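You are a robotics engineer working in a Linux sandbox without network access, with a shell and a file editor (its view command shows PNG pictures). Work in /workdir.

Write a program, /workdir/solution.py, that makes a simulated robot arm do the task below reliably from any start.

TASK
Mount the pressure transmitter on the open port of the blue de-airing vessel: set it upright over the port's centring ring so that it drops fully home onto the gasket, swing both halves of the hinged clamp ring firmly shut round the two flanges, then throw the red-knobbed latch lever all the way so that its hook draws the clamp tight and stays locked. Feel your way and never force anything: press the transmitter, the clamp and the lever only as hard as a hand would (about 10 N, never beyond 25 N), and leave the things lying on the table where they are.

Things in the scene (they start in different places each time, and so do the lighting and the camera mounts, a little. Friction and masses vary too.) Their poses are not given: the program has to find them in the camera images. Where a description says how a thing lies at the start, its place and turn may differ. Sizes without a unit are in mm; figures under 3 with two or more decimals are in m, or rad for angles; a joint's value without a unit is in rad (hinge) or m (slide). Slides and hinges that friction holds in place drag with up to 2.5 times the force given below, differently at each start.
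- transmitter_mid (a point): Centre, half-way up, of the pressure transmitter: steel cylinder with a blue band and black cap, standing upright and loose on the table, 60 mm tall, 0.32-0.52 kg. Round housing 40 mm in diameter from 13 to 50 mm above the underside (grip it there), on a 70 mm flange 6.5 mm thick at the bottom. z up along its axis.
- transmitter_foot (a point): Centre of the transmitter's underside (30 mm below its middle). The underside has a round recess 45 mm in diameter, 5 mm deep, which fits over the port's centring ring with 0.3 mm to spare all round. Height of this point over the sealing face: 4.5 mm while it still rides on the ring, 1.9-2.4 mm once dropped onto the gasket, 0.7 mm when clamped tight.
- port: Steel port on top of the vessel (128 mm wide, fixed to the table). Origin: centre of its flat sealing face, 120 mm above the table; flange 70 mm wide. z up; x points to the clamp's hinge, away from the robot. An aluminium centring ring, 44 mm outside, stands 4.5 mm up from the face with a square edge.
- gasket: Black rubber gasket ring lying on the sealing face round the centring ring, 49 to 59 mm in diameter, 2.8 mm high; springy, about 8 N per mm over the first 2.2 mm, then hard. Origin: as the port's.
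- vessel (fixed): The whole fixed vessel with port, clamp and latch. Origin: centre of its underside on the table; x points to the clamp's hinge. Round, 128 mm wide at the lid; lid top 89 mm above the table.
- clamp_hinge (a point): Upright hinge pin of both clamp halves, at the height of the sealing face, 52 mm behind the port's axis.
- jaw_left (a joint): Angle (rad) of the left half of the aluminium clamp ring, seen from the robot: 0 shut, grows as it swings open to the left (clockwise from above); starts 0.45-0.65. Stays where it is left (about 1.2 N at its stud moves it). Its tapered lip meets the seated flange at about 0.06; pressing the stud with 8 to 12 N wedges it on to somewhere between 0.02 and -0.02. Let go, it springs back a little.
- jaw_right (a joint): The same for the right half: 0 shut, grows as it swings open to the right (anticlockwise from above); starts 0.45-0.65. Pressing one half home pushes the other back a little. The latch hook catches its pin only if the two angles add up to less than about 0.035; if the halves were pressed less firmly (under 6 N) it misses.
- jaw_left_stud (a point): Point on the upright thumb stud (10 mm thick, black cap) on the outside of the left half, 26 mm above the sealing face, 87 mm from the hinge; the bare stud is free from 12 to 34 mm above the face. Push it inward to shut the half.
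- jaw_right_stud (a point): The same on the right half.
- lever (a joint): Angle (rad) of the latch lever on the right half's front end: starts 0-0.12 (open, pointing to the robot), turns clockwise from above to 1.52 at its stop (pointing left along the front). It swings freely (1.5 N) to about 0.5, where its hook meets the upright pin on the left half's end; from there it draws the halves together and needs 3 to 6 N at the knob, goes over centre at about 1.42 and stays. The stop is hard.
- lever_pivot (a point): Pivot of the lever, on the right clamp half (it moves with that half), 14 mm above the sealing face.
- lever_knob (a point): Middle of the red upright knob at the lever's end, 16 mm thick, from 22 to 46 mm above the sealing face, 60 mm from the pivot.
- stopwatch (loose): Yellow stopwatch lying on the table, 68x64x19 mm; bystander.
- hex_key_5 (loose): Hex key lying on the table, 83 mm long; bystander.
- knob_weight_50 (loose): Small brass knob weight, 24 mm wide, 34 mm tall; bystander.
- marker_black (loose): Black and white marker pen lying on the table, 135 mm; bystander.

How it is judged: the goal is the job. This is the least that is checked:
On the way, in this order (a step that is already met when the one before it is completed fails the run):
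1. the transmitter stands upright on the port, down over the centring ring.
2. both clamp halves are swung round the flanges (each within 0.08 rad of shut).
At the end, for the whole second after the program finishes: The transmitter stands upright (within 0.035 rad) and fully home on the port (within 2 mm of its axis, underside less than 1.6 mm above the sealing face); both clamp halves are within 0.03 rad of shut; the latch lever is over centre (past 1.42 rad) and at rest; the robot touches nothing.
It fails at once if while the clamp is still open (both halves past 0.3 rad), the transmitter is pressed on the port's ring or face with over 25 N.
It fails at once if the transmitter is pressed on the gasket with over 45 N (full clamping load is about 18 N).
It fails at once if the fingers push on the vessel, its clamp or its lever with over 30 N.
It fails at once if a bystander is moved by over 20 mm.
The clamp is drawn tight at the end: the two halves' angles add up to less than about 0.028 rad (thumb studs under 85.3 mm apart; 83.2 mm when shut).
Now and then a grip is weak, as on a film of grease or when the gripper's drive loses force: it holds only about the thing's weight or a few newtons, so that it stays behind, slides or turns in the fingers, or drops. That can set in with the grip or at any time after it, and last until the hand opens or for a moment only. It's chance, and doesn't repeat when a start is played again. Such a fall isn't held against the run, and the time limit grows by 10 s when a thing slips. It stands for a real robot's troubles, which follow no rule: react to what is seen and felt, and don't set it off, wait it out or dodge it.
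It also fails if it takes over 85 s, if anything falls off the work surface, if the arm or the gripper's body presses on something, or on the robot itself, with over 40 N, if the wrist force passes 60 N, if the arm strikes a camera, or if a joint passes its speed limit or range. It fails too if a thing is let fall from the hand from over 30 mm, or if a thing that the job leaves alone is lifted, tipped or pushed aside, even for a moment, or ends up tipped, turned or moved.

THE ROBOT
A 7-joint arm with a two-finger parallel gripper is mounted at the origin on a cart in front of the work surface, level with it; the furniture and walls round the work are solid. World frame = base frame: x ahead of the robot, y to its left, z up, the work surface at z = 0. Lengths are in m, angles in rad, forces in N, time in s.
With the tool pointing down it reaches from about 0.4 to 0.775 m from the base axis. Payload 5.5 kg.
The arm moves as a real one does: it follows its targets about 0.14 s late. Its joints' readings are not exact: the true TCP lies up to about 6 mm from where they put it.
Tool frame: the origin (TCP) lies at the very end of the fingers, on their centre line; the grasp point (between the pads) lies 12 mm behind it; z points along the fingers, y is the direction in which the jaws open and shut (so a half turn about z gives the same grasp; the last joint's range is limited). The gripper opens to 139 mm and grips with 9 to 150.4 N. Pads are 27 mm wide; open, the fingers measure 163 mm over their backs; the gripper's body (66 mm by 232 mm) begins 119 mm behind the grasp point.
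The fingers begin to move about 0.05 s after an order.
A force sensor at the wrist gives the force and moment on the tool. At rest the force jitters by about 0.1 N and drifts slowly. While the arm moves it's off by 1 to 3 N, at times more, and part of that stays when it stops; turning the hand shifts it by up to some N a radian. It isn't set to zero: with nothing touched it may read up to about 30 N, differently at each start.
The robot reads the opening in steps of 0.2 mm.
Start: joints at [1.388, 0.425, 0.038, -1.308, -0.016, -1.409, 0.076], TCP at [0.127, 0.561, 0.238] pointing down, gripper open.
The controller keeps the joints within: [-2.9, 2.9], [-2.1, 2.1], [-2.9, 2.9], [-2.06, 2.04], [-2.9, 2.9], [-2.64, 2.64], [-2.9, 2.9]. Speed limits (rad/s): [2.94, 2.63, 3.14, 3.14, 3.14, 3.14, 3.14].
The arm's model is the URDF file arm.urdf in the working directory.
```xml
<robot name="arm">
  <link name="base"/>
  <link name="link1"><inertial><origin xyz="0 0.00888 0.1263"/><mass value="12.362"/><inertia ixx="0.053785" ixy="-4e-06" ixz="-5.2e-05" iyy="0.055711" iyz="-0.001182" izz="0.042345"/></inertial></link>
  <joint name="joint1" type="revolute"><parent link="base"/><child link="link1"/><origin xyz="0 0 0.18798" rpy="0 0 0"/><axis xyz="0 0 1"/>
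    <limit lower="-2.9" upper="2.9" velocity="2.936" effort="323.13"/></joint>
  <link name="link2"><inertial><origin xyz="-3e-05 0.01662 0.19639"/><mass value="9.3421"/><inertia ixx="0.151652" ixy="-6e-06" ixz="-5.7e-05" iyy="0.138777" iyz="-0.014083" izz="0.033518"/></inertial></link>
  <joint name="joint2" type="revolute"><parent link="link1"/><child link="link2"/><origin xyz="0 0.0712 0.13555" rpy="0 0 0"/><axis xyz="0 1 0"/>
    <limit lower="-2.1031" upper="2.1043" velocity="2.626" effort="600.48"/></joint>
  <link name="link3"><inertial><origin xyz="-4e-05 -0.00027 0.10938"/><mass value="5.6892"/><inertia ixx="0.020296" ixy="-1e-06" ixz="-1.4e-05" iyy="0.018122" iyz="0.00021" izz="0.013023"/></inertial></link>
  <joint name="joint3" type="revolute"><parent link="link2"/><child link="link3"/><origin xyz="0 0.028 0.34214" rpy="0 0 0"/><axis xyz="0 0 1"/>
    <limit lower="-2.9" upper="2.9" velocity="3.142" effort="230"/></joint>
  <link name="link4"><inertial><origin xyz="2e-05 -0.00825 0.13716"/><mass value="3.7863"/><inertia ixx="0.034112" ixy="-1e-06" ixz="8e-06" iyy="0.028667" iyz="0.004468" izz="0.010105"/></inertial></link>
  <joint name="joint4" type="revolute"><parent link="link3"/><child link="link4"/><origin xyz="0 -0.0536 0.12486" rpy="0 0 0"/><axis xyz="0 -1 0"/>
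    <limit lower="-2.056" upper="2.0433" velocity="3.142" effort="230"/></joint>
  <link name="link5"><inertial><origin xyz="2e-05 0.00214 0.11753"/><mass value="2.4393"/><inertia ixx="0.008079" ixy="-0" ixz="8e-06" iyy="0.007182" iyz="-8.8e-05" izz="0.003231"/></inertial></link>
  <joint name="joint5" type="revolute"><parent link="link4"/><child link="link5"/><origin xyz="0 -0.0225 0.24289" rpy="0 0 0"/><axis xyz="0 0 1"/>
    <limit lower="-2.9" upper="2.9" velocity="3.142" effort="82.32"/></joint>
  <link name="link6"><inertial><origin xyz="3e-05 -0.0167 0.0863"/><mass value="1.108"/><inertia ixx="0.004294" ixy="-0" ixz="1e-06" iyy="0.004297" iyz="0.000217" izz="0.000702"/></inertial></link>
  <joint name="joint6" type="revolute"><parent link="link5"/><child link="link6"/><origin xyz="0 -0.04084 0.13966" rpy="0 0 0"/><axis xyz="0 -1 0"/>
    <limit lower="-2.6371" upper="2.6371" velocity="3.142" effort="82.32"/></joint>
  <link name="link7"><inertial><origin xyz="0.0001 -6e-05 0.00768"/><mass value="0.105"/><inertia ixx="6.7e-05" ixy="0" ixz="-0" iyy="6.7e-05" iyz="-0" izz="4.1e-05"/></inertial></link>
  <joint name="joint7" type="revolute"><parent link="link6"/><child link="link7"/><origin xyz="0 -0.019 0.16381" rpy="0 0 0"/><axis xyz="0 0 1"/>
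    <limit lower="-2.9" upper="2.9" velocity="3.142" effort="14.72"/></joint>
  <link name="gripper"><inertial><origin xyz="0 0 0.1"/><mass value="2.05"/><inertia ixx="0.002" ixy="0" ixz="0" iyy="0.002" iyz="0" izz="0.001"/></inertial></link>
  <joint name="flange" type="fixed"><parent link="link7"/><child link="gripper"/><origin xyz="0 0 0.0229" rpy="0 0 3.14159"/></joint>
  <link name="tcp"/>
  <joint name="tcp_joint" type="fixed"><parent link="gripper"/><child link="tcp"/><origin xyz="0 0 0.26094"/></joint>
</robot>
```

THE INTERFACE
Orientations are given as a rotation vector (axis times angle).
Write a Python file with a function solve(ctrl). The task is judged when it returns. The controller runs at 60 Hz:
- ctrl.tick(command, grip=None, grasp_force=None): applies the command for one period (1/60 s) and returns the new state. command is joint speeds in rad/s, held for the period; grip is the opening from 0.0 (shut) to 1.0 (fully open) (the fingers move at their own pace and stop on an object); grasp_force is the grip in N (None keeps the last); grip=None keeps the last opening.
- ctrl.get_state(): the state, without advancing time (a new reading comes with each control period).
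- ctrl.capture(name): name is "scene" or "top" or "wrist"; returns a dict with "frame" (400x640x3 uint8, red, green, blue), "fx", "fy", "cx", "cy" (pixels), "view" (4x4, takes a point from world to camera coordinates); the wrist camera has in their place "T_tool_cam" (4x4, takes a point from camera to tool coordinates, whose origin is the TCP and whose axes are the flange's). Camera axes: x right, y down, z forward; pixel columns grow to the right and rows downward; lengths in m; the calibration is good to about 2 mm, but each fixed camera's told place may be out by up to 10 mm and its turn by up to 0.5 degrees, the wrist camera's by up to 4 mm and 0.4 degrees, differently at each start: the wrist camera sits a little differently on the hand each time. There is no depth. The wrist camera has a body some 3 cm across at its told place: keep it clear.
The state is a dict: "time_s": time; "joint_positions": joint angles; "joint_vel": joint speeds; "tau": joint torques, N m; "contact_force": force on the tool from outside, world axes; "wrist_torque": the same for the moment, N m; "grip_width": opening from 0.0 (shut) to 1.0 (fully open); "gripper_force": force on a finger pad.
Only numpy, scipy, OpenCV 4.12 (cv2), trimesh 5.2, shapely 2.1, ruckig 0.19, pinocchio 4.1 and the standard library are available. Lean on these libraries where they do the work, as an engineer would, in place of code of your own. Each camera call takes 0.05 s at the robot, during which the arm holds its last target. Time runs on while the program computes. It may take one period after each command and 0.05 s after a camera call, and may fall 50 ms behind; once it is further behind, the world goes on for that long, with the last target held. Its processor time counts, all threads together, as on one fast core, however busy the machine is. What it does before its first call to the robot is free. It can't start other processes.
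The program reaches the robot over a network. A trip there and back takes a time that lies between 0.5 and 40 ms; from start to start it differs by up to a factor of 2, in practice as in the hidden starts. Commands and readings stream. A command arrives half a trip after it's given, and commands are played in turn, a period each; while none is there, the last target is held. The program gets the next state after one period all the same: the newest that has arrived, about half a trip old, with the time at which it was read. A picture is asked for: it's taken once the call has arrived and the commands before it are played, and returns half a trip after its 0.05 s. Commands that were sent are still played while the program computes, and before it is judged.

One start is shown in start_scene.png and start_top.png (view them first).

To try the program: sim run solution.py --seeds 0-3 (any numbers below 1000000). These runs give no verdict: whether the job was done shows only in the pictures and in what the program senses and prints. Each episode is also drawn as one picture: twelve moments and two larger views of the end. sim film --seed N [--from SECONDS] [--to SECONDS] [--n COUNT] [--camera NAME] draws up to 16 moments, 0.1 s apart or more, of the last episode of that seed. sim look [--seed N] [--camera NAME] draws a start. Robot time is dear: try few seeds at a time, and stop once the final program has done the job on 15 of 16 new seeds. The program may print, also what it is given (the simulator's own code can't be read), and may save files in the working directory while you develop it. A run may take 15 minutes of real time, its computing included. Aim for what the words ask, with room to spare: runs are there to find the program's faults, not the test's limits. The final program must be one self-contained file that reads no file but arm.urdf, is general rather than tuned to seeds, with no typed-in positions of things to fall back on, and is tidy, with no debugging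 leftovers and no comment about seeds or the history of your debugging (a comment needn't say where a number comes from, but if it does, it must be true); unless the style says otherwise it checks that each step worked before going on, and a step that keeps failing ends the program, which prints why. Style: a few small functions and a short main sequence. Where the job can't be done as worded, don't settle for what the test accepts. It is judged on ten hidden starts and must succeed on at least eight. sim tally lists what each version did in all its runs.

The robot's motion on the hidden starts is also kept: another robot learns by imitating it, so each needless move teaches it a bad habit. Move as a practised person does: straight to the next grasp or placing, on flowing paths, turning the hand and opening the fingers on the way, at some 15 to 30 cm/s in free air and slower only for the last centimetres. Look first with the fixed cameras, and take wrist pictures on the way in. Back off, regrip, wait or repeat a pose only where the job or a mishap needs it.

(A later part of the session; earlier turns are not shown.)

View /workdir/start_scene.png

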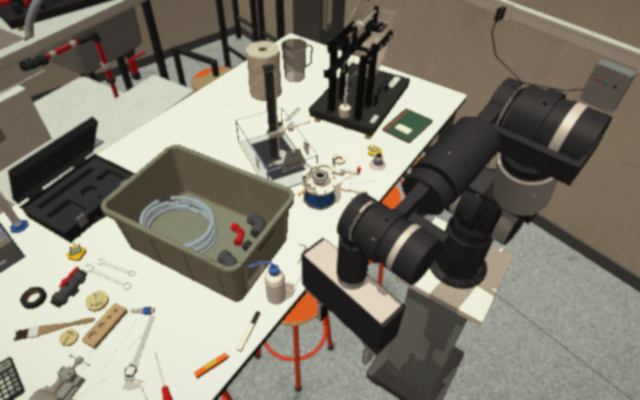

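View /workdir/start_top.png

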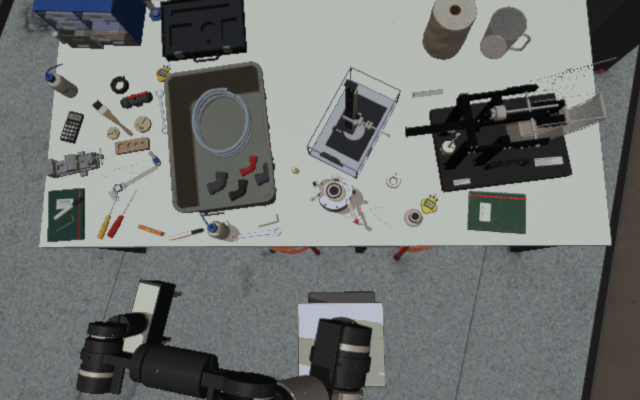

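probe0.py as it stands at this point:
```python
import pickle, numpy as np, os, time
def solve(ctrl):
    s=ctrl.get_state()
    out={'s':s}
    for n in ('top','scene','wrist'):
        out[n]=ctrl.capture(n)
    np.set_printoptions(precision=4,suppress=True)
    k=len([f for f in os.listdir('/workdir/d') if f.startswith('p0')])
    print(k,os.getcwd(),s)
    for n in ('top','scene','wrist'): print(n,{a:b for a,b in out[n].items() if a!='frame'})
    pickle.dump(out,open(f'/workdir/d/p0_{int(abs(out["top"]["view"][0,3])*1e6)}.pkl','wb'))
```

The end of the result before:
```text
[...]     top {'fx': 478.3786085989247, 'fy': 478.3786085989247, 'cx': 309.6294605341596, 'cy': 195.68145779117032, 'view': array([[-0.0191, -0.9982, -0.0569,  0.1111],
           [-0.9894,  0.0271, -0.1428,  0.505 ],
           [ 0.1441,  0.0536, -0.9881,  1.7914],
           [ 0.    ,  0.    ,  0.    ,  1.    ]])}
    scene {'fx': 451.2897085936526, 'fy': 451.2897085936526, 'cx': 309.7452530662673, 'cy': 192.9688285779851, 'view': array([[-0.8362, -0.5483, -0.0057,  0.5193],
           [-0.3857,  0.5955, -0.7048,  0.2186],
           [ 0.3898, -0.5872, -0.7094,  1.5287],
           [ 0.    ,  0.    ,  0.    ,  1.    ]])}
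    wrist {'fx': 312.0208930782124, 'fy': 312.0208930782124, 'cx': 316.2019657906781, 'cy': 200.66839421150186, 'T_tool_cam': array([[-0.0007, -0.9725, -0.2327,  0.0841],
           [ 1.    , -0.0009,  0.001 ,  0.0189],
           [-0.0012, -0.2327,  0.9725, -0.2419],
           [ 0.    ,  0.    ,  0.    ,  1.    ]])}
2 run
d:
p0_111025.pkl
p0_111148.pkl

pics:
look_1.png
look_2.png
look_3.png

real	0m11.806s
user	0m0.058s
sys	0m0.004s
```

```bash
cd /workdir; sed -i 's/^    print(k.*$//; s/^    for n in .*print.*$//' probe0.py; sim run probe0.py --seeds 2-11 | grep -c ran; cat > v0.py <<'E'
import pickle,glob,cv2,numpy as np
def rect(c,z,x0=.3,x1=.8,y0=-.45,y1=.3,res=.00125):
    xs=np.arange(x1,x0,-res);ys=np.arange(y1,y0,-res)
    X,Y=np.meshgrid(xs,ys,indexing='ij')
    P=np.stack([X,Y,X*0+z,X*0+1],-1)@c['view'].T
    return cv2.remap(c['frame'],(P[...,0]/P[...,2]*c['fx']+c['cx']).astype('f4'),(P[...,1]/P[...,2]*c['fy']+c['cy']).astype('f4'),cv2.INTER_CUBIC)
if __name__=='__main__':
  fs=sorted(glob.glob('d/p0*'))
  for n in ('top','scene'):
    ims=[rect(pickle.load(open(f,'rb'))[n],0.06) for f in fs]
    cv2.imwrite(f'pics/{n}.png',np.vstack([np.hstack(ims[i:i+3]) for i in range(0,12,3)])[...,::-1])
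  import pinocchio as pin
  m=pin.buildModelFromUrdf('arm.urdf');d=m.createData()
  pin.framesForwardKinematics(m,d,np.array([1.388, 0.425, 0.038, -1.308, -0.016, -1.409, 0.076]));print(d.oMf[m.getFrameId('tcp')])
  for n in ('top','scene'): print(np.linalg.inv(pickle.load(open(fs[0],'rb'))[n]['view']))
E
python v0.py
```

View /workdir/pics/top.png

View /workdir/pics/scene.png

```text
10
  R =
    0.219783     0.975549  0.000107484
    0.975549    -0.219783 -0.000133093
-0.000106216  0.000134107           -1
  p = 0.126749 0.560955 0.238481

[[-0.03007747 -0.98474132  0.17140559  0.22108014]
 [-0.99835109  0.03798447  0.04303825  0.00287758]
 [-0.04889229 -0.16982848 -0.98426004  1.87041936]
 [ 0.          0.          0.          1.        ]]
[[-0.82309376 -0.39874961  0.40437039 -0.10784118]
 [-0.56783169  0.56637278 -0.59731821  1.05448226]
 [ 0.00915602 -0.72126321 -0.69260057  1.26012136]
 [ 0.          0.          0.          1.        ]]
```

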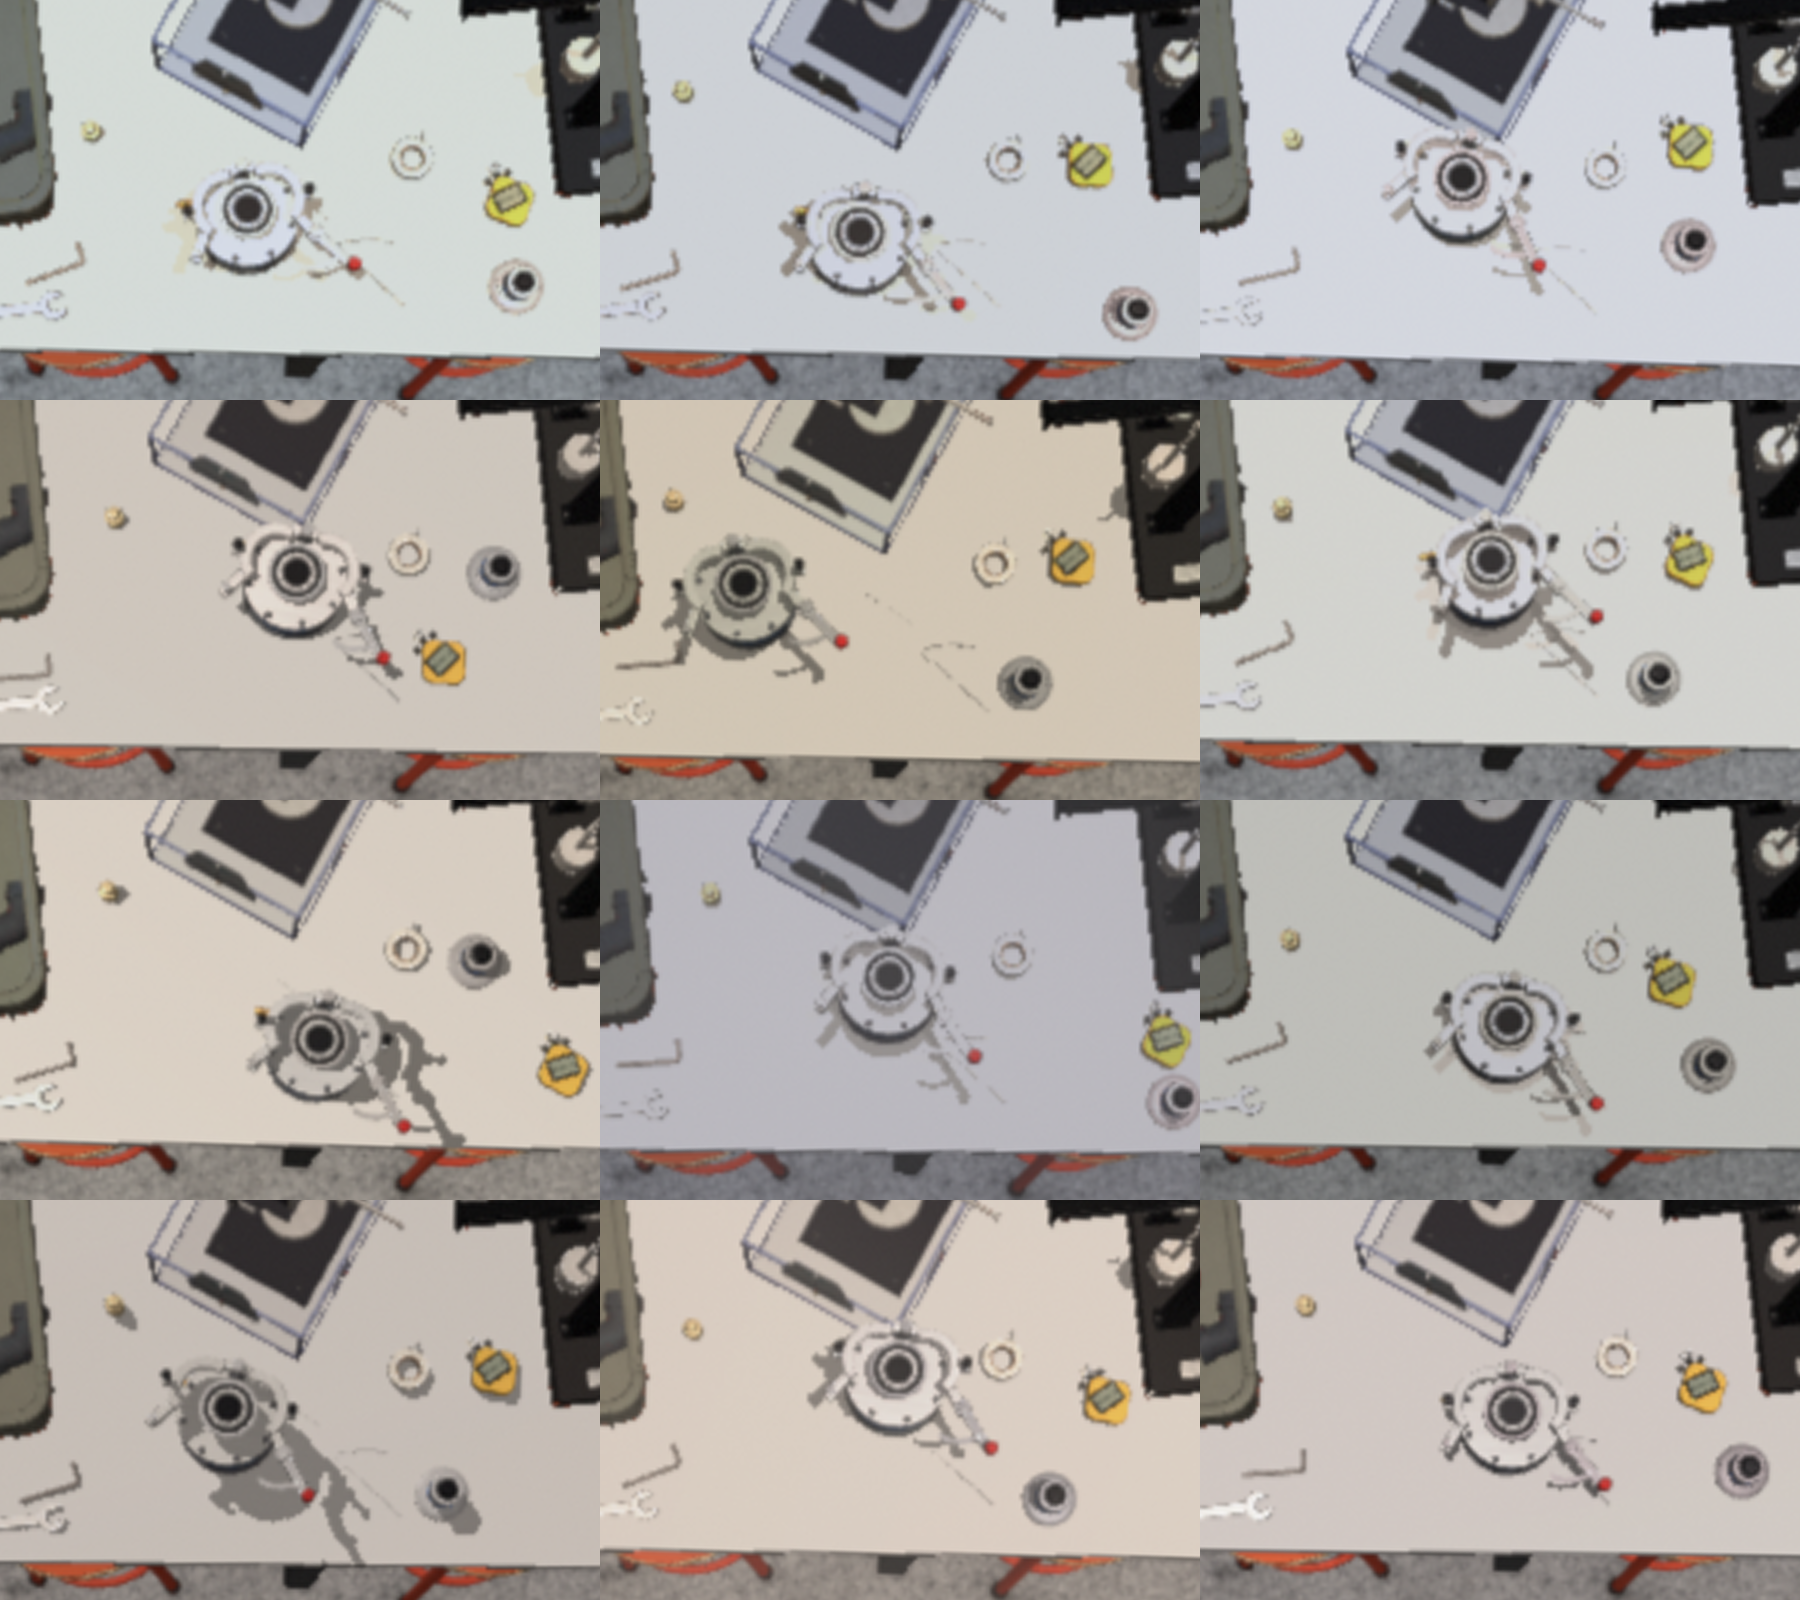

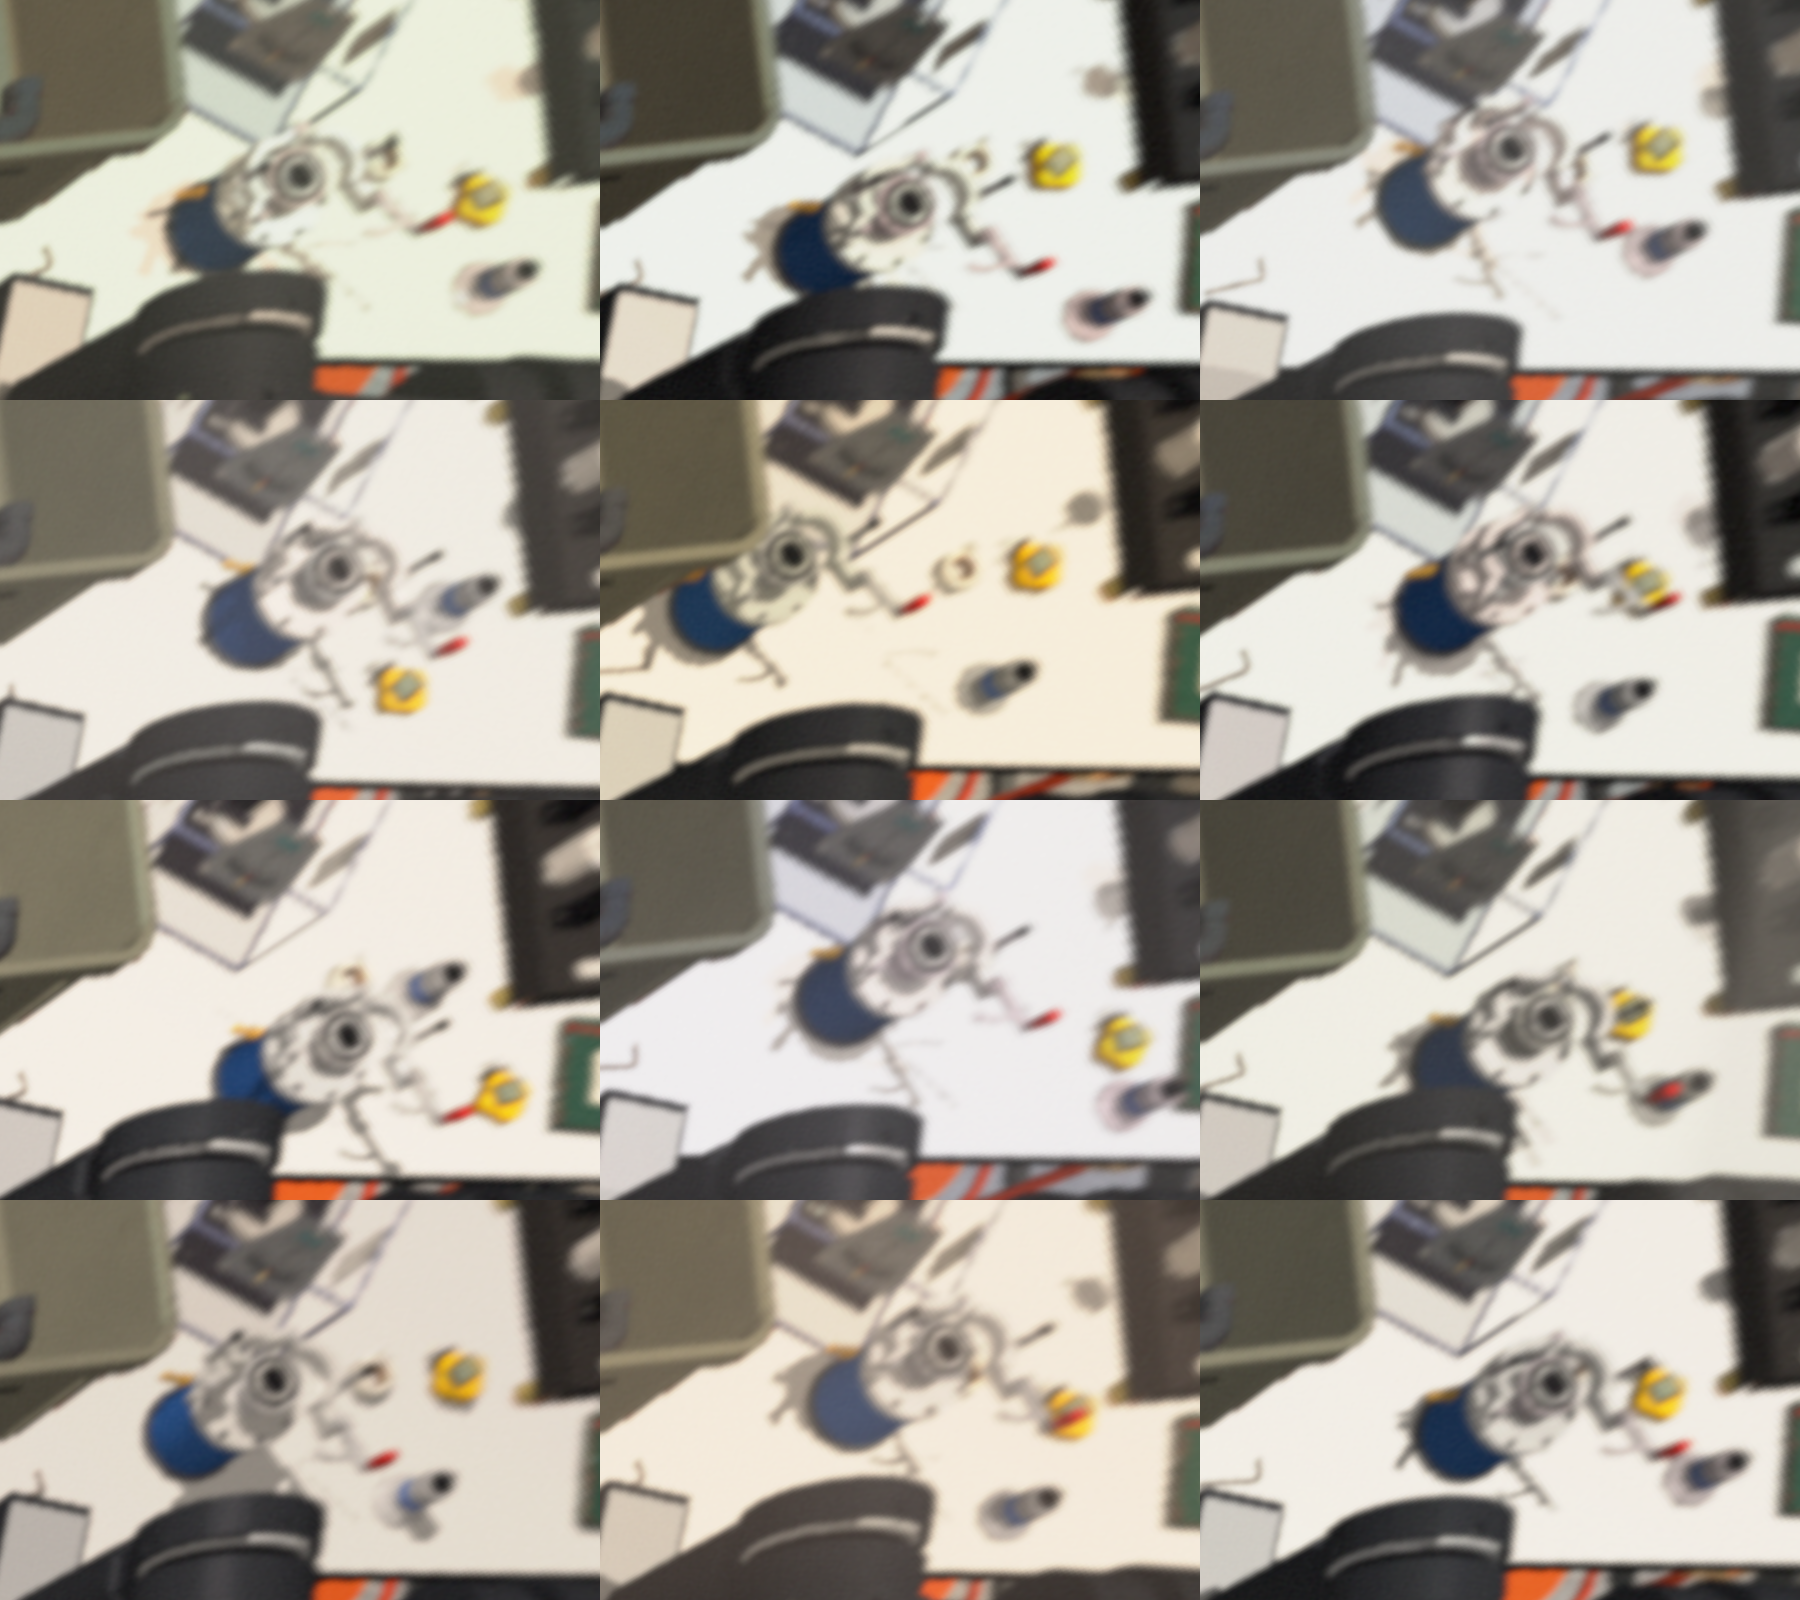

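```bash
cd /workdir; cat > lib0.py <<'E'
import numpy as np, cv2, pinocchio as pin, pickle
from scipy.spatial.transform import Rotation as Rot
DT=1/60
M=pin.buildModelFromUrdf('/workdir/arm.urdf');D=M.createData();F=M.getFrameId('tcp')
def fk(q):
    pin.framesForwardKinematics(M,D,q);return D.oMf[F].homogeneous.copy()
def down(yaw,tilt=0): return Rot.from_euler('z',yaw).as_matrix()@Rot.from_euler('y',tilt).as_matrix()@np.diag([1.,-1,-1])
def ik(q,p,R):
    q=q.copy()
    for _ in range(3):
        T=fk(q);e=np.r_[p-T[:3,3],pin.log3(R@T[:3,:3].T)]
        J=pin.computeFrameJacobian(M,D,q,F,pin.LOCAL_WORLD_ALIGNED)
        W=np.array([1,1,.05,1,1,1,1.])
        q+=W*(J.T@np.linalg.solve((J*W)@J.T+1e-6*np.eye(6),e))
    return q
class Arm:
    def __init__(s,c):
        s.c=c;s.s=c.get_state();s.q=np.array(s.s['joint_positions']);T=fk(s.q);s.p=T[:3,3];s.R=T[:3,:3];s.log=[];s.shots=[]
    def step(s,p,R,**k):
        q=ik(s.q,p,R);s.s=s.c.tick((q-s.q)/DT,**k);s.q=q;s.p=p;s.R=R;s.log.append((s.s,q))
    def move(s,p,R,v=.25,**k):
        p0,R0=s.p,s.R;w=pin.log3(R@R0.T);p=np.array(p,float)
        n=int(60*max(.5,1.5*np.linalg.norm(p-p0)/v,1.5*np.linalg.norm(w)))
        for i in range(1,n+1):
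            u=i/n;u=u**3*(10-15*u+6*u*u);s.step(p0+u*(p-p0),pin.exp3(w*u)@R0,**k)
    def wait(s,t,**k):
        for _ in range(int(t*60)):s.step(s.p,s.R,**k)
    def shot(s,name='wrist'):
        c=s.c.capture(name);c['T']=fk(np.array(s.c.get_state()['joint_positions']));c['s']=s.c.get_state();s.shots.append(c);return c
def rect(c,z,x0=.3,x1=.8,y0=-.55,y1=.3,res=.002):
    xs=np.arange(x1,x0,-res);ys=np.arange(y1,y0,-res)
    X,Y=np.meshgrid(xs,ys,indexing='ij')
    P=np.stack([X,Y,X*0+z,X*0+1],-1)@c['view'].T
    return cv2.remap(c['frame'],(P[...,0]/P[...,2]*c['fx']+c['cx']).astype('f4'),(P[...,1]/P[...,2]*c['fy']+c['cy']).astype('f4'),cv2.INTER_CUBIC),X,Y
def match(c,z,rings,res=.002):
    im,X,Y=rect(c,z);g=cv2.cvtColor(im,cv2.COLOR_RGB2GRAY).astype('f4')
    n=int(rings[-1][0]/res);r=np.hypot(*np.mgrid[-n:n+1,-n:n+1])*res
    t=np.ones_like(r)
    for a,v in rings[::-1]:t[r<a]=v
    t=cv2.GaussianBlur(t.astype('f4'),(0,0),1.2)
    s=cv2.matchTemplate(g,t,cv2.TM_CCOEFF_NORMED,mask=(r<=rings[-1][0]).astype('f4'));s=np.nan_to_num(s,posinf=0,neginf=0)
    out=[]
    for _ in range(3):
        i,j=np.unravel_index(s.argmax(),s.shape);out.append((X[i+n,j+n],Y[i+n,j+n],s[i,j]));s[max(0,i-15):i+15,max(0,j-15):j+15]=0
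    return np.array(out)
PORT=[(.018,0),(.0245,1),(.0295,0),(.036,1)]
CAP=[(.012,0),(.022,1)]
E
python - <<'E'
from lib0 import *
import glob
np.set_printoptions(precision=3,suppress=True,linewidth=200)
ims=[]
for f in sorted(glob.glob('d/p0*')):
    d=pickle.load(open(f,'rb'));print(match(d['top'],.122,PORT).ravel(),match(d['top'],.06,CAP).ravel())
    ims.append(cv2.resize(d['wrist']['frame'][195:305,90:490],None,fx=2,fy=2,interpolation=cv2.INTER_NEAREST))
cv2.imwrite('pics/w.png',np.vstack([np.hstack(ims[i:i+2]) for i in range(0,12,2)])[...,::-1])
E
```

View /workdir/pics/w.png

```text
[ 0.528 -0.008  0.961  0.442 -0.344  0.655  0.62   0.178  0.65 ] [ 0.448 -0.354  0.941  0.468 -0.142  0.92   0.34   0.256  0.858]
[ 0.5   -0.024  0.957  0.668  0.19   0.676  0.338 -0.072  0.607] [ 0.42  -0.146  0.938  0.414 -0.372  0.925  0.34   0.256  0.882]
[ 0.568 -0.026  0.946  0.492 -0.31   0.669  0.612  0.178  0.622] [ 0.5   -0.32   0.937  0.622  0.182  0.875  0.468 -0.12   0.858]
[ 0.574 -0.068  0.943  0.582 -0.316  0.675  0.638  0.148  0.623] [ 0.594 -0.326  0.936  0.35   0.262  0.843  0.618  0.004  0.842]
[ 0.56   0.118  0.938  0.44  -0.224  0.685  0.658  0.202  0.667] [ 0.452 -0.238  0.941  0.498 -0.     0.89   0.668  0.21   0.866]
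[ 0.588 -0.062  0.933  0.646  0.19   0.684  0.444 -0.258  0.625] [ 0.658  0.196  0.937  0.53  -0.194  0.918  0.458 -0.274  0.916]
[ 0.492 -0.096  0.95   0.666  0.15   0.684  0.594 -0.296  0.628] [ 0.608 -0.302  0.937  0.682  0.154  0.928  0.352  0.26   0.875]
[ 0.568 -0.06   0.96   0.664  0.156  0.642  0.42  -0.416  0.633] [ 0.428 -0.428  0.93   0.48  -0.168  0.927  0.676  0.16   0.915]
[ 0.514 -0.082  0.941  0.61   0.18   0.663  0.46  -0.322  0.647] [ 0.474 -0.346  0.916  0.422 -0.194  0.901  0.622  0.186  0.864]
[ 0.53   0.014  0.944  0.642  0.142  0.687  0.426 -0.246  0.638] [ 0.438 -0.26   0.923  0.326  0.254  0.883  0.66   0.15   0.793]
[ 0.578 -0.07   0.915  0.624  0.178  0.7    0.428 -0.258  0.621] [ 0.432 -0.27   0.915  0.492 -0.186  0.912  0.594 -0.156  0.815]
[ 0.528 -0.088  0.914  0.46  -0.376  0.669  0.652  0.162  0.661] [ 0.468 -0.388  0.908  0.664  0.166  0.787  0.326 -0.132  0.762]
```

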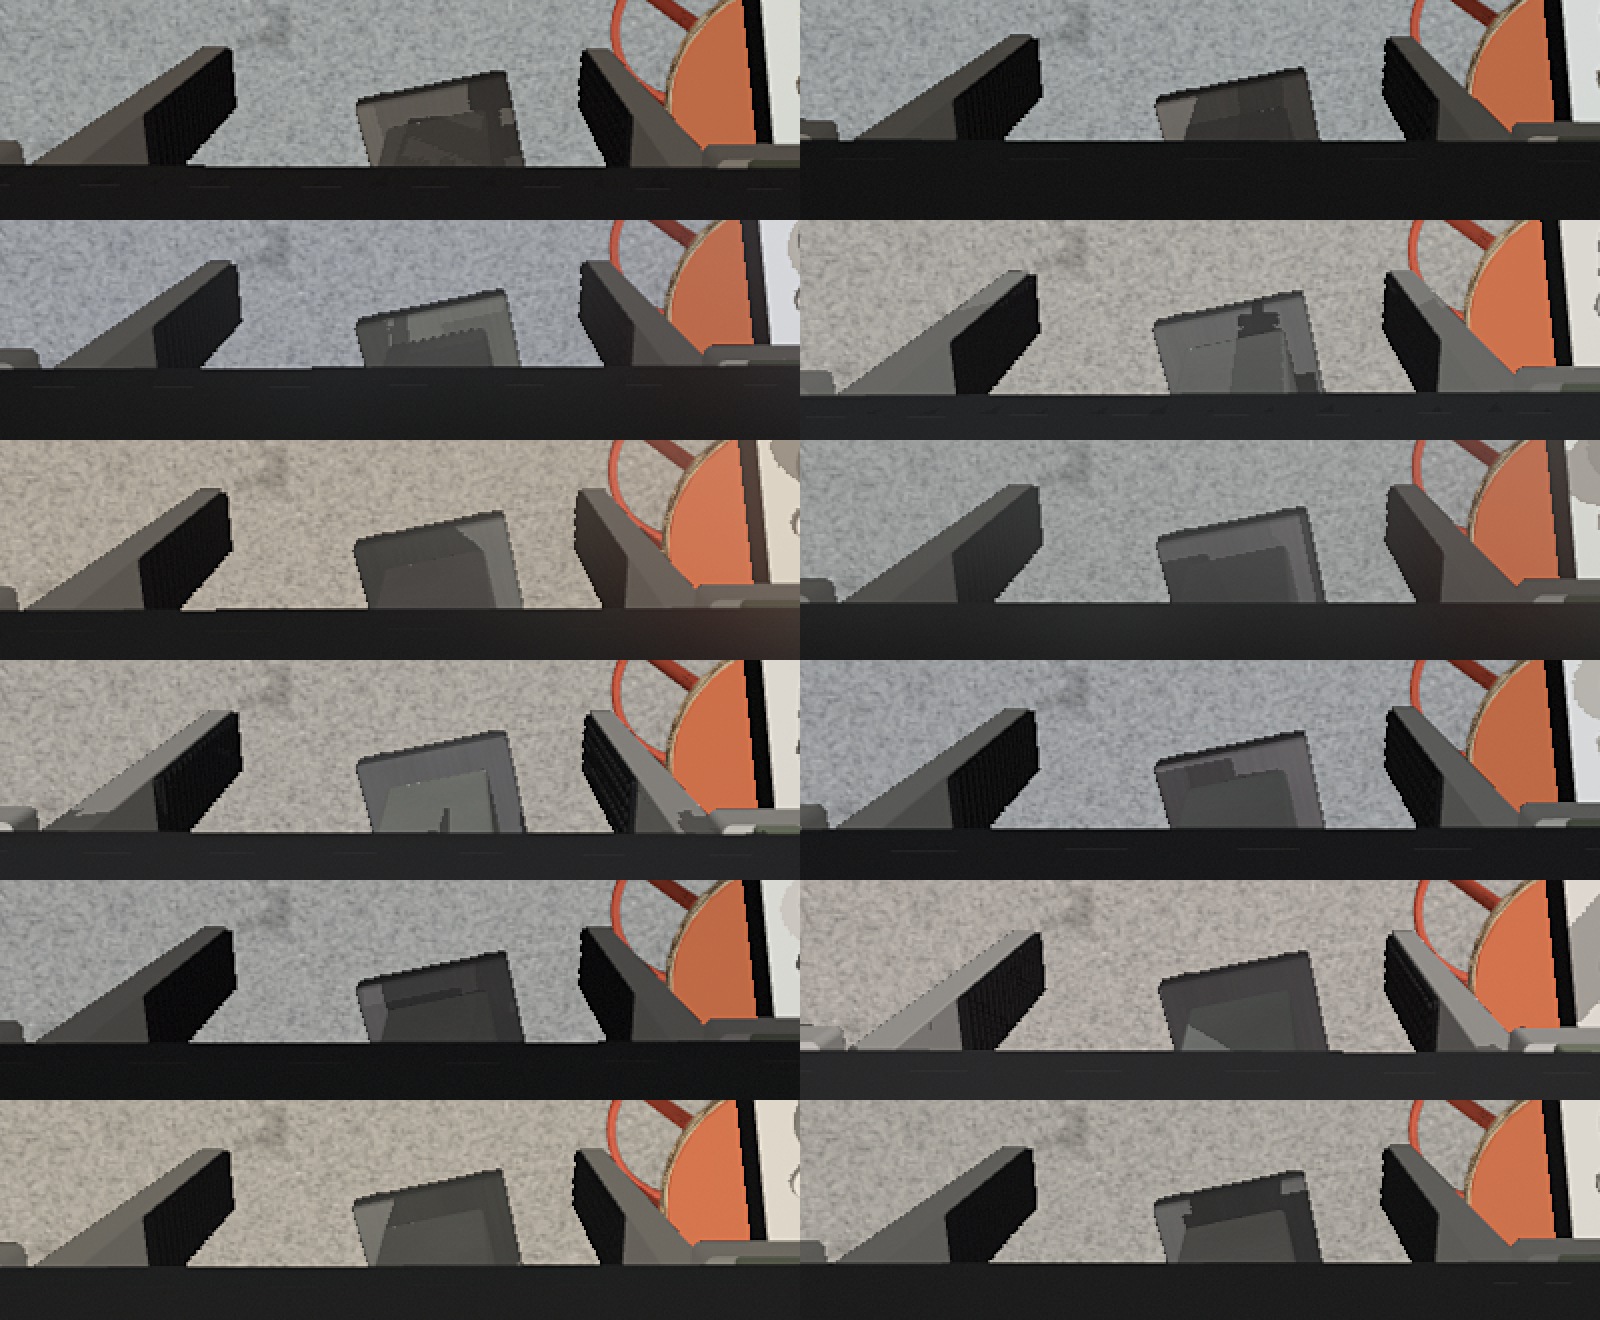

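```bash
cd /workdir; cat > probe1.py <<'E'
import sys; sys.path.insert(0,'/workdir')
exec(open('/workdir/lib0.py').read())
def solve(ctrl):
    a=Arm(ctrl);top=a.shot('top');a.shot()
    P=match(top,.122,PORT)[0,:2];X=[m[:2] for m in match(top,.06,CAP) if m[1]<-.2][0]
    a.move(a.p+[0,0,.06],a.R)
    a.move([P[0]-.02,P[1]+.15,.28],down(0));a.wait(.4);a.shot()
    a.move([P[0],P[1],.25],down(0));a.wait(.4);a.shot()
    a.move([P[0]-.03,P[1],.19],down(0));a.wait(.4);a.shot()
    a.move([P[0],P[1],.19],down(1.2));a.wait(.4);a.shot()
    a.move([P[0],P[1],.19],down(-1.2));a.wait(.4);a.shot()
    a.move([X[0],X[1],.2],down(0));a.wait(.4);a.shot()
    a.move([X[0],X[1],.08],down(0));a.wait(.4);a.shot()
    a.move([X[0],X[1],.018],down(0));a.wait(.4);a.shot()
    a.wait(1.5,grip=0,grasp_force=40);a.shot()
    a.move([X[0],X[1],.19],down(0));a.wait(.4);a.shot()
    a.move([P[0]-.07,P[1],.19],down(0));a.wait(.4);a.shot()
    a.move([P[0],P[1]-.075,.19],down(0));a.wait(.4);a.shot()
    a.move([P[0],P[1],.16],down(0));a.wait(.4);a.shot()
    z=a.s['contact_force'].copy()
    while a.p[2]>.13 and (a.s['contact_force']-z)[2]<6: a.step(a.p-[0,0,.004*DT],a.R)
    a.wait(1);a.shot()
    a.move(a.p+[0,0,.03],a.R)
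    pickle.dump((a.shots,a.log),open('/workdir/d/p1.pkl','wb'))
E
sim run probe1.py --seeds 0; python - <<'E'
from lib0 import *
s,l=pickle.load(open('d/p1.pkl','rb'))
ims=[c['frame'] for c in s[2:]]
ims+= [ims[0]*0]*(15-len(ims))
cv2.imwrite('pics/w.png',np.vstack([np.hstack(ims[i:i+3]) for i in range(0,15,3)])[...,::-1])
E
```

View /workdir/pics/w.png

```text
seed 0: stopped at 16.21 s: the arm or the gripper's body pressed on something with over 40 N (gripper body/arm wrist3 on force_balance_c8) (16.21 s, 0.12 s of it while the program computed)
  peaks (forces smoothed over 0.04 s; joint_speed as a share of its limit): {'wrist_N': 45.53, 'joint_speed': 0.52}
seed 0 drawn, picture: /workdir/pics/film_13_0.png
1 run
Traceback (most recent call last):
  File "<stdin>", line 2, in <module>
FileNotFoundError: [Errno 2] No such file or directory: 'd/p1.pkl'
```

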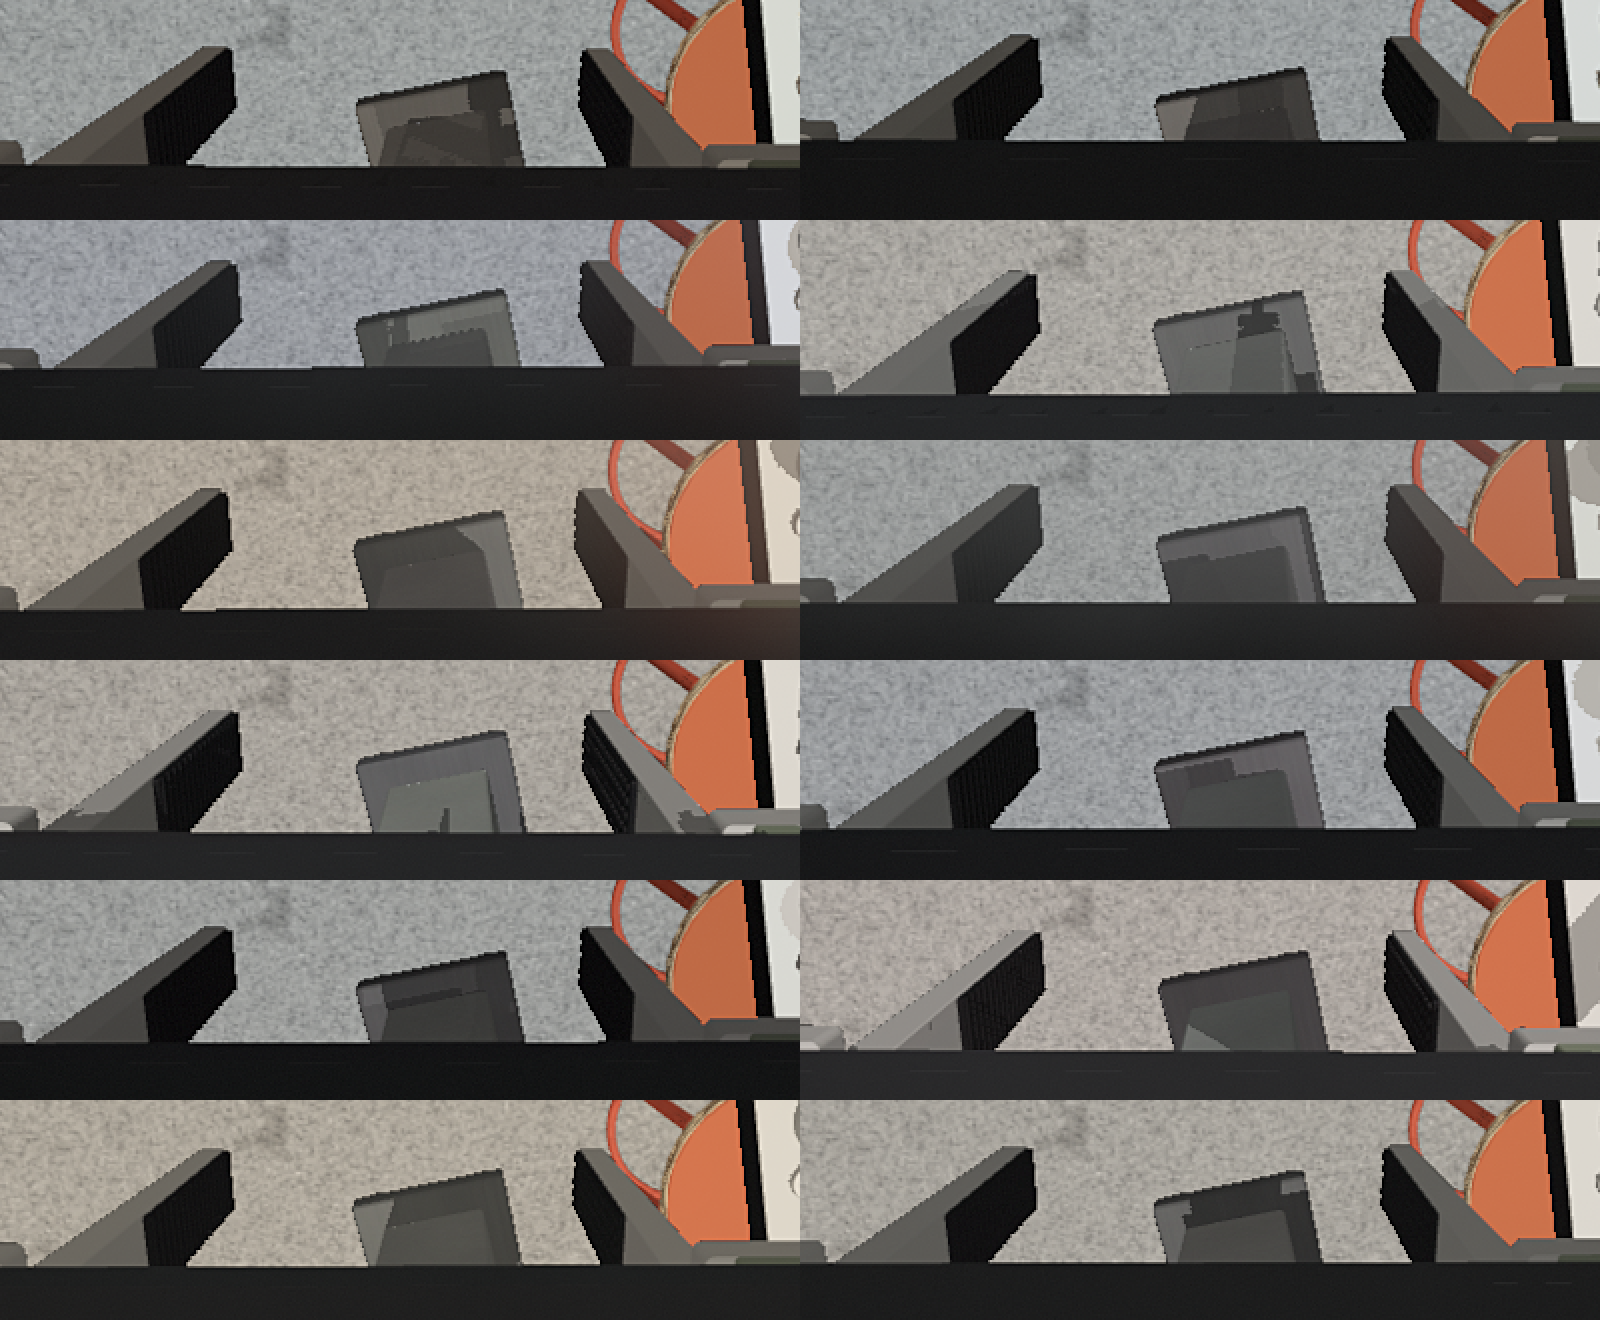

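View /workdir/pics/film_13_0.png

```bash
cd /workdir; python - <<'E'
from lib0 import *
d=pickle.load(open('d/p0_111025.pkl','rb'))
a=cv2.resize(d['top']['frame'][40:260,280:620],None,fx=4,fy=4,interpolation=cv2.INTER_CUBIC)
b=cv2.resize(d['scene']['frame'][0:220,180:520],None,fx=4,fy=4,interpolation=cv2.INTER_CUBIC)
cv2.imwrite('pics/w.png',np.vstack([a,b])[...,::-1])
E
```

View /workdir/pics/w.png

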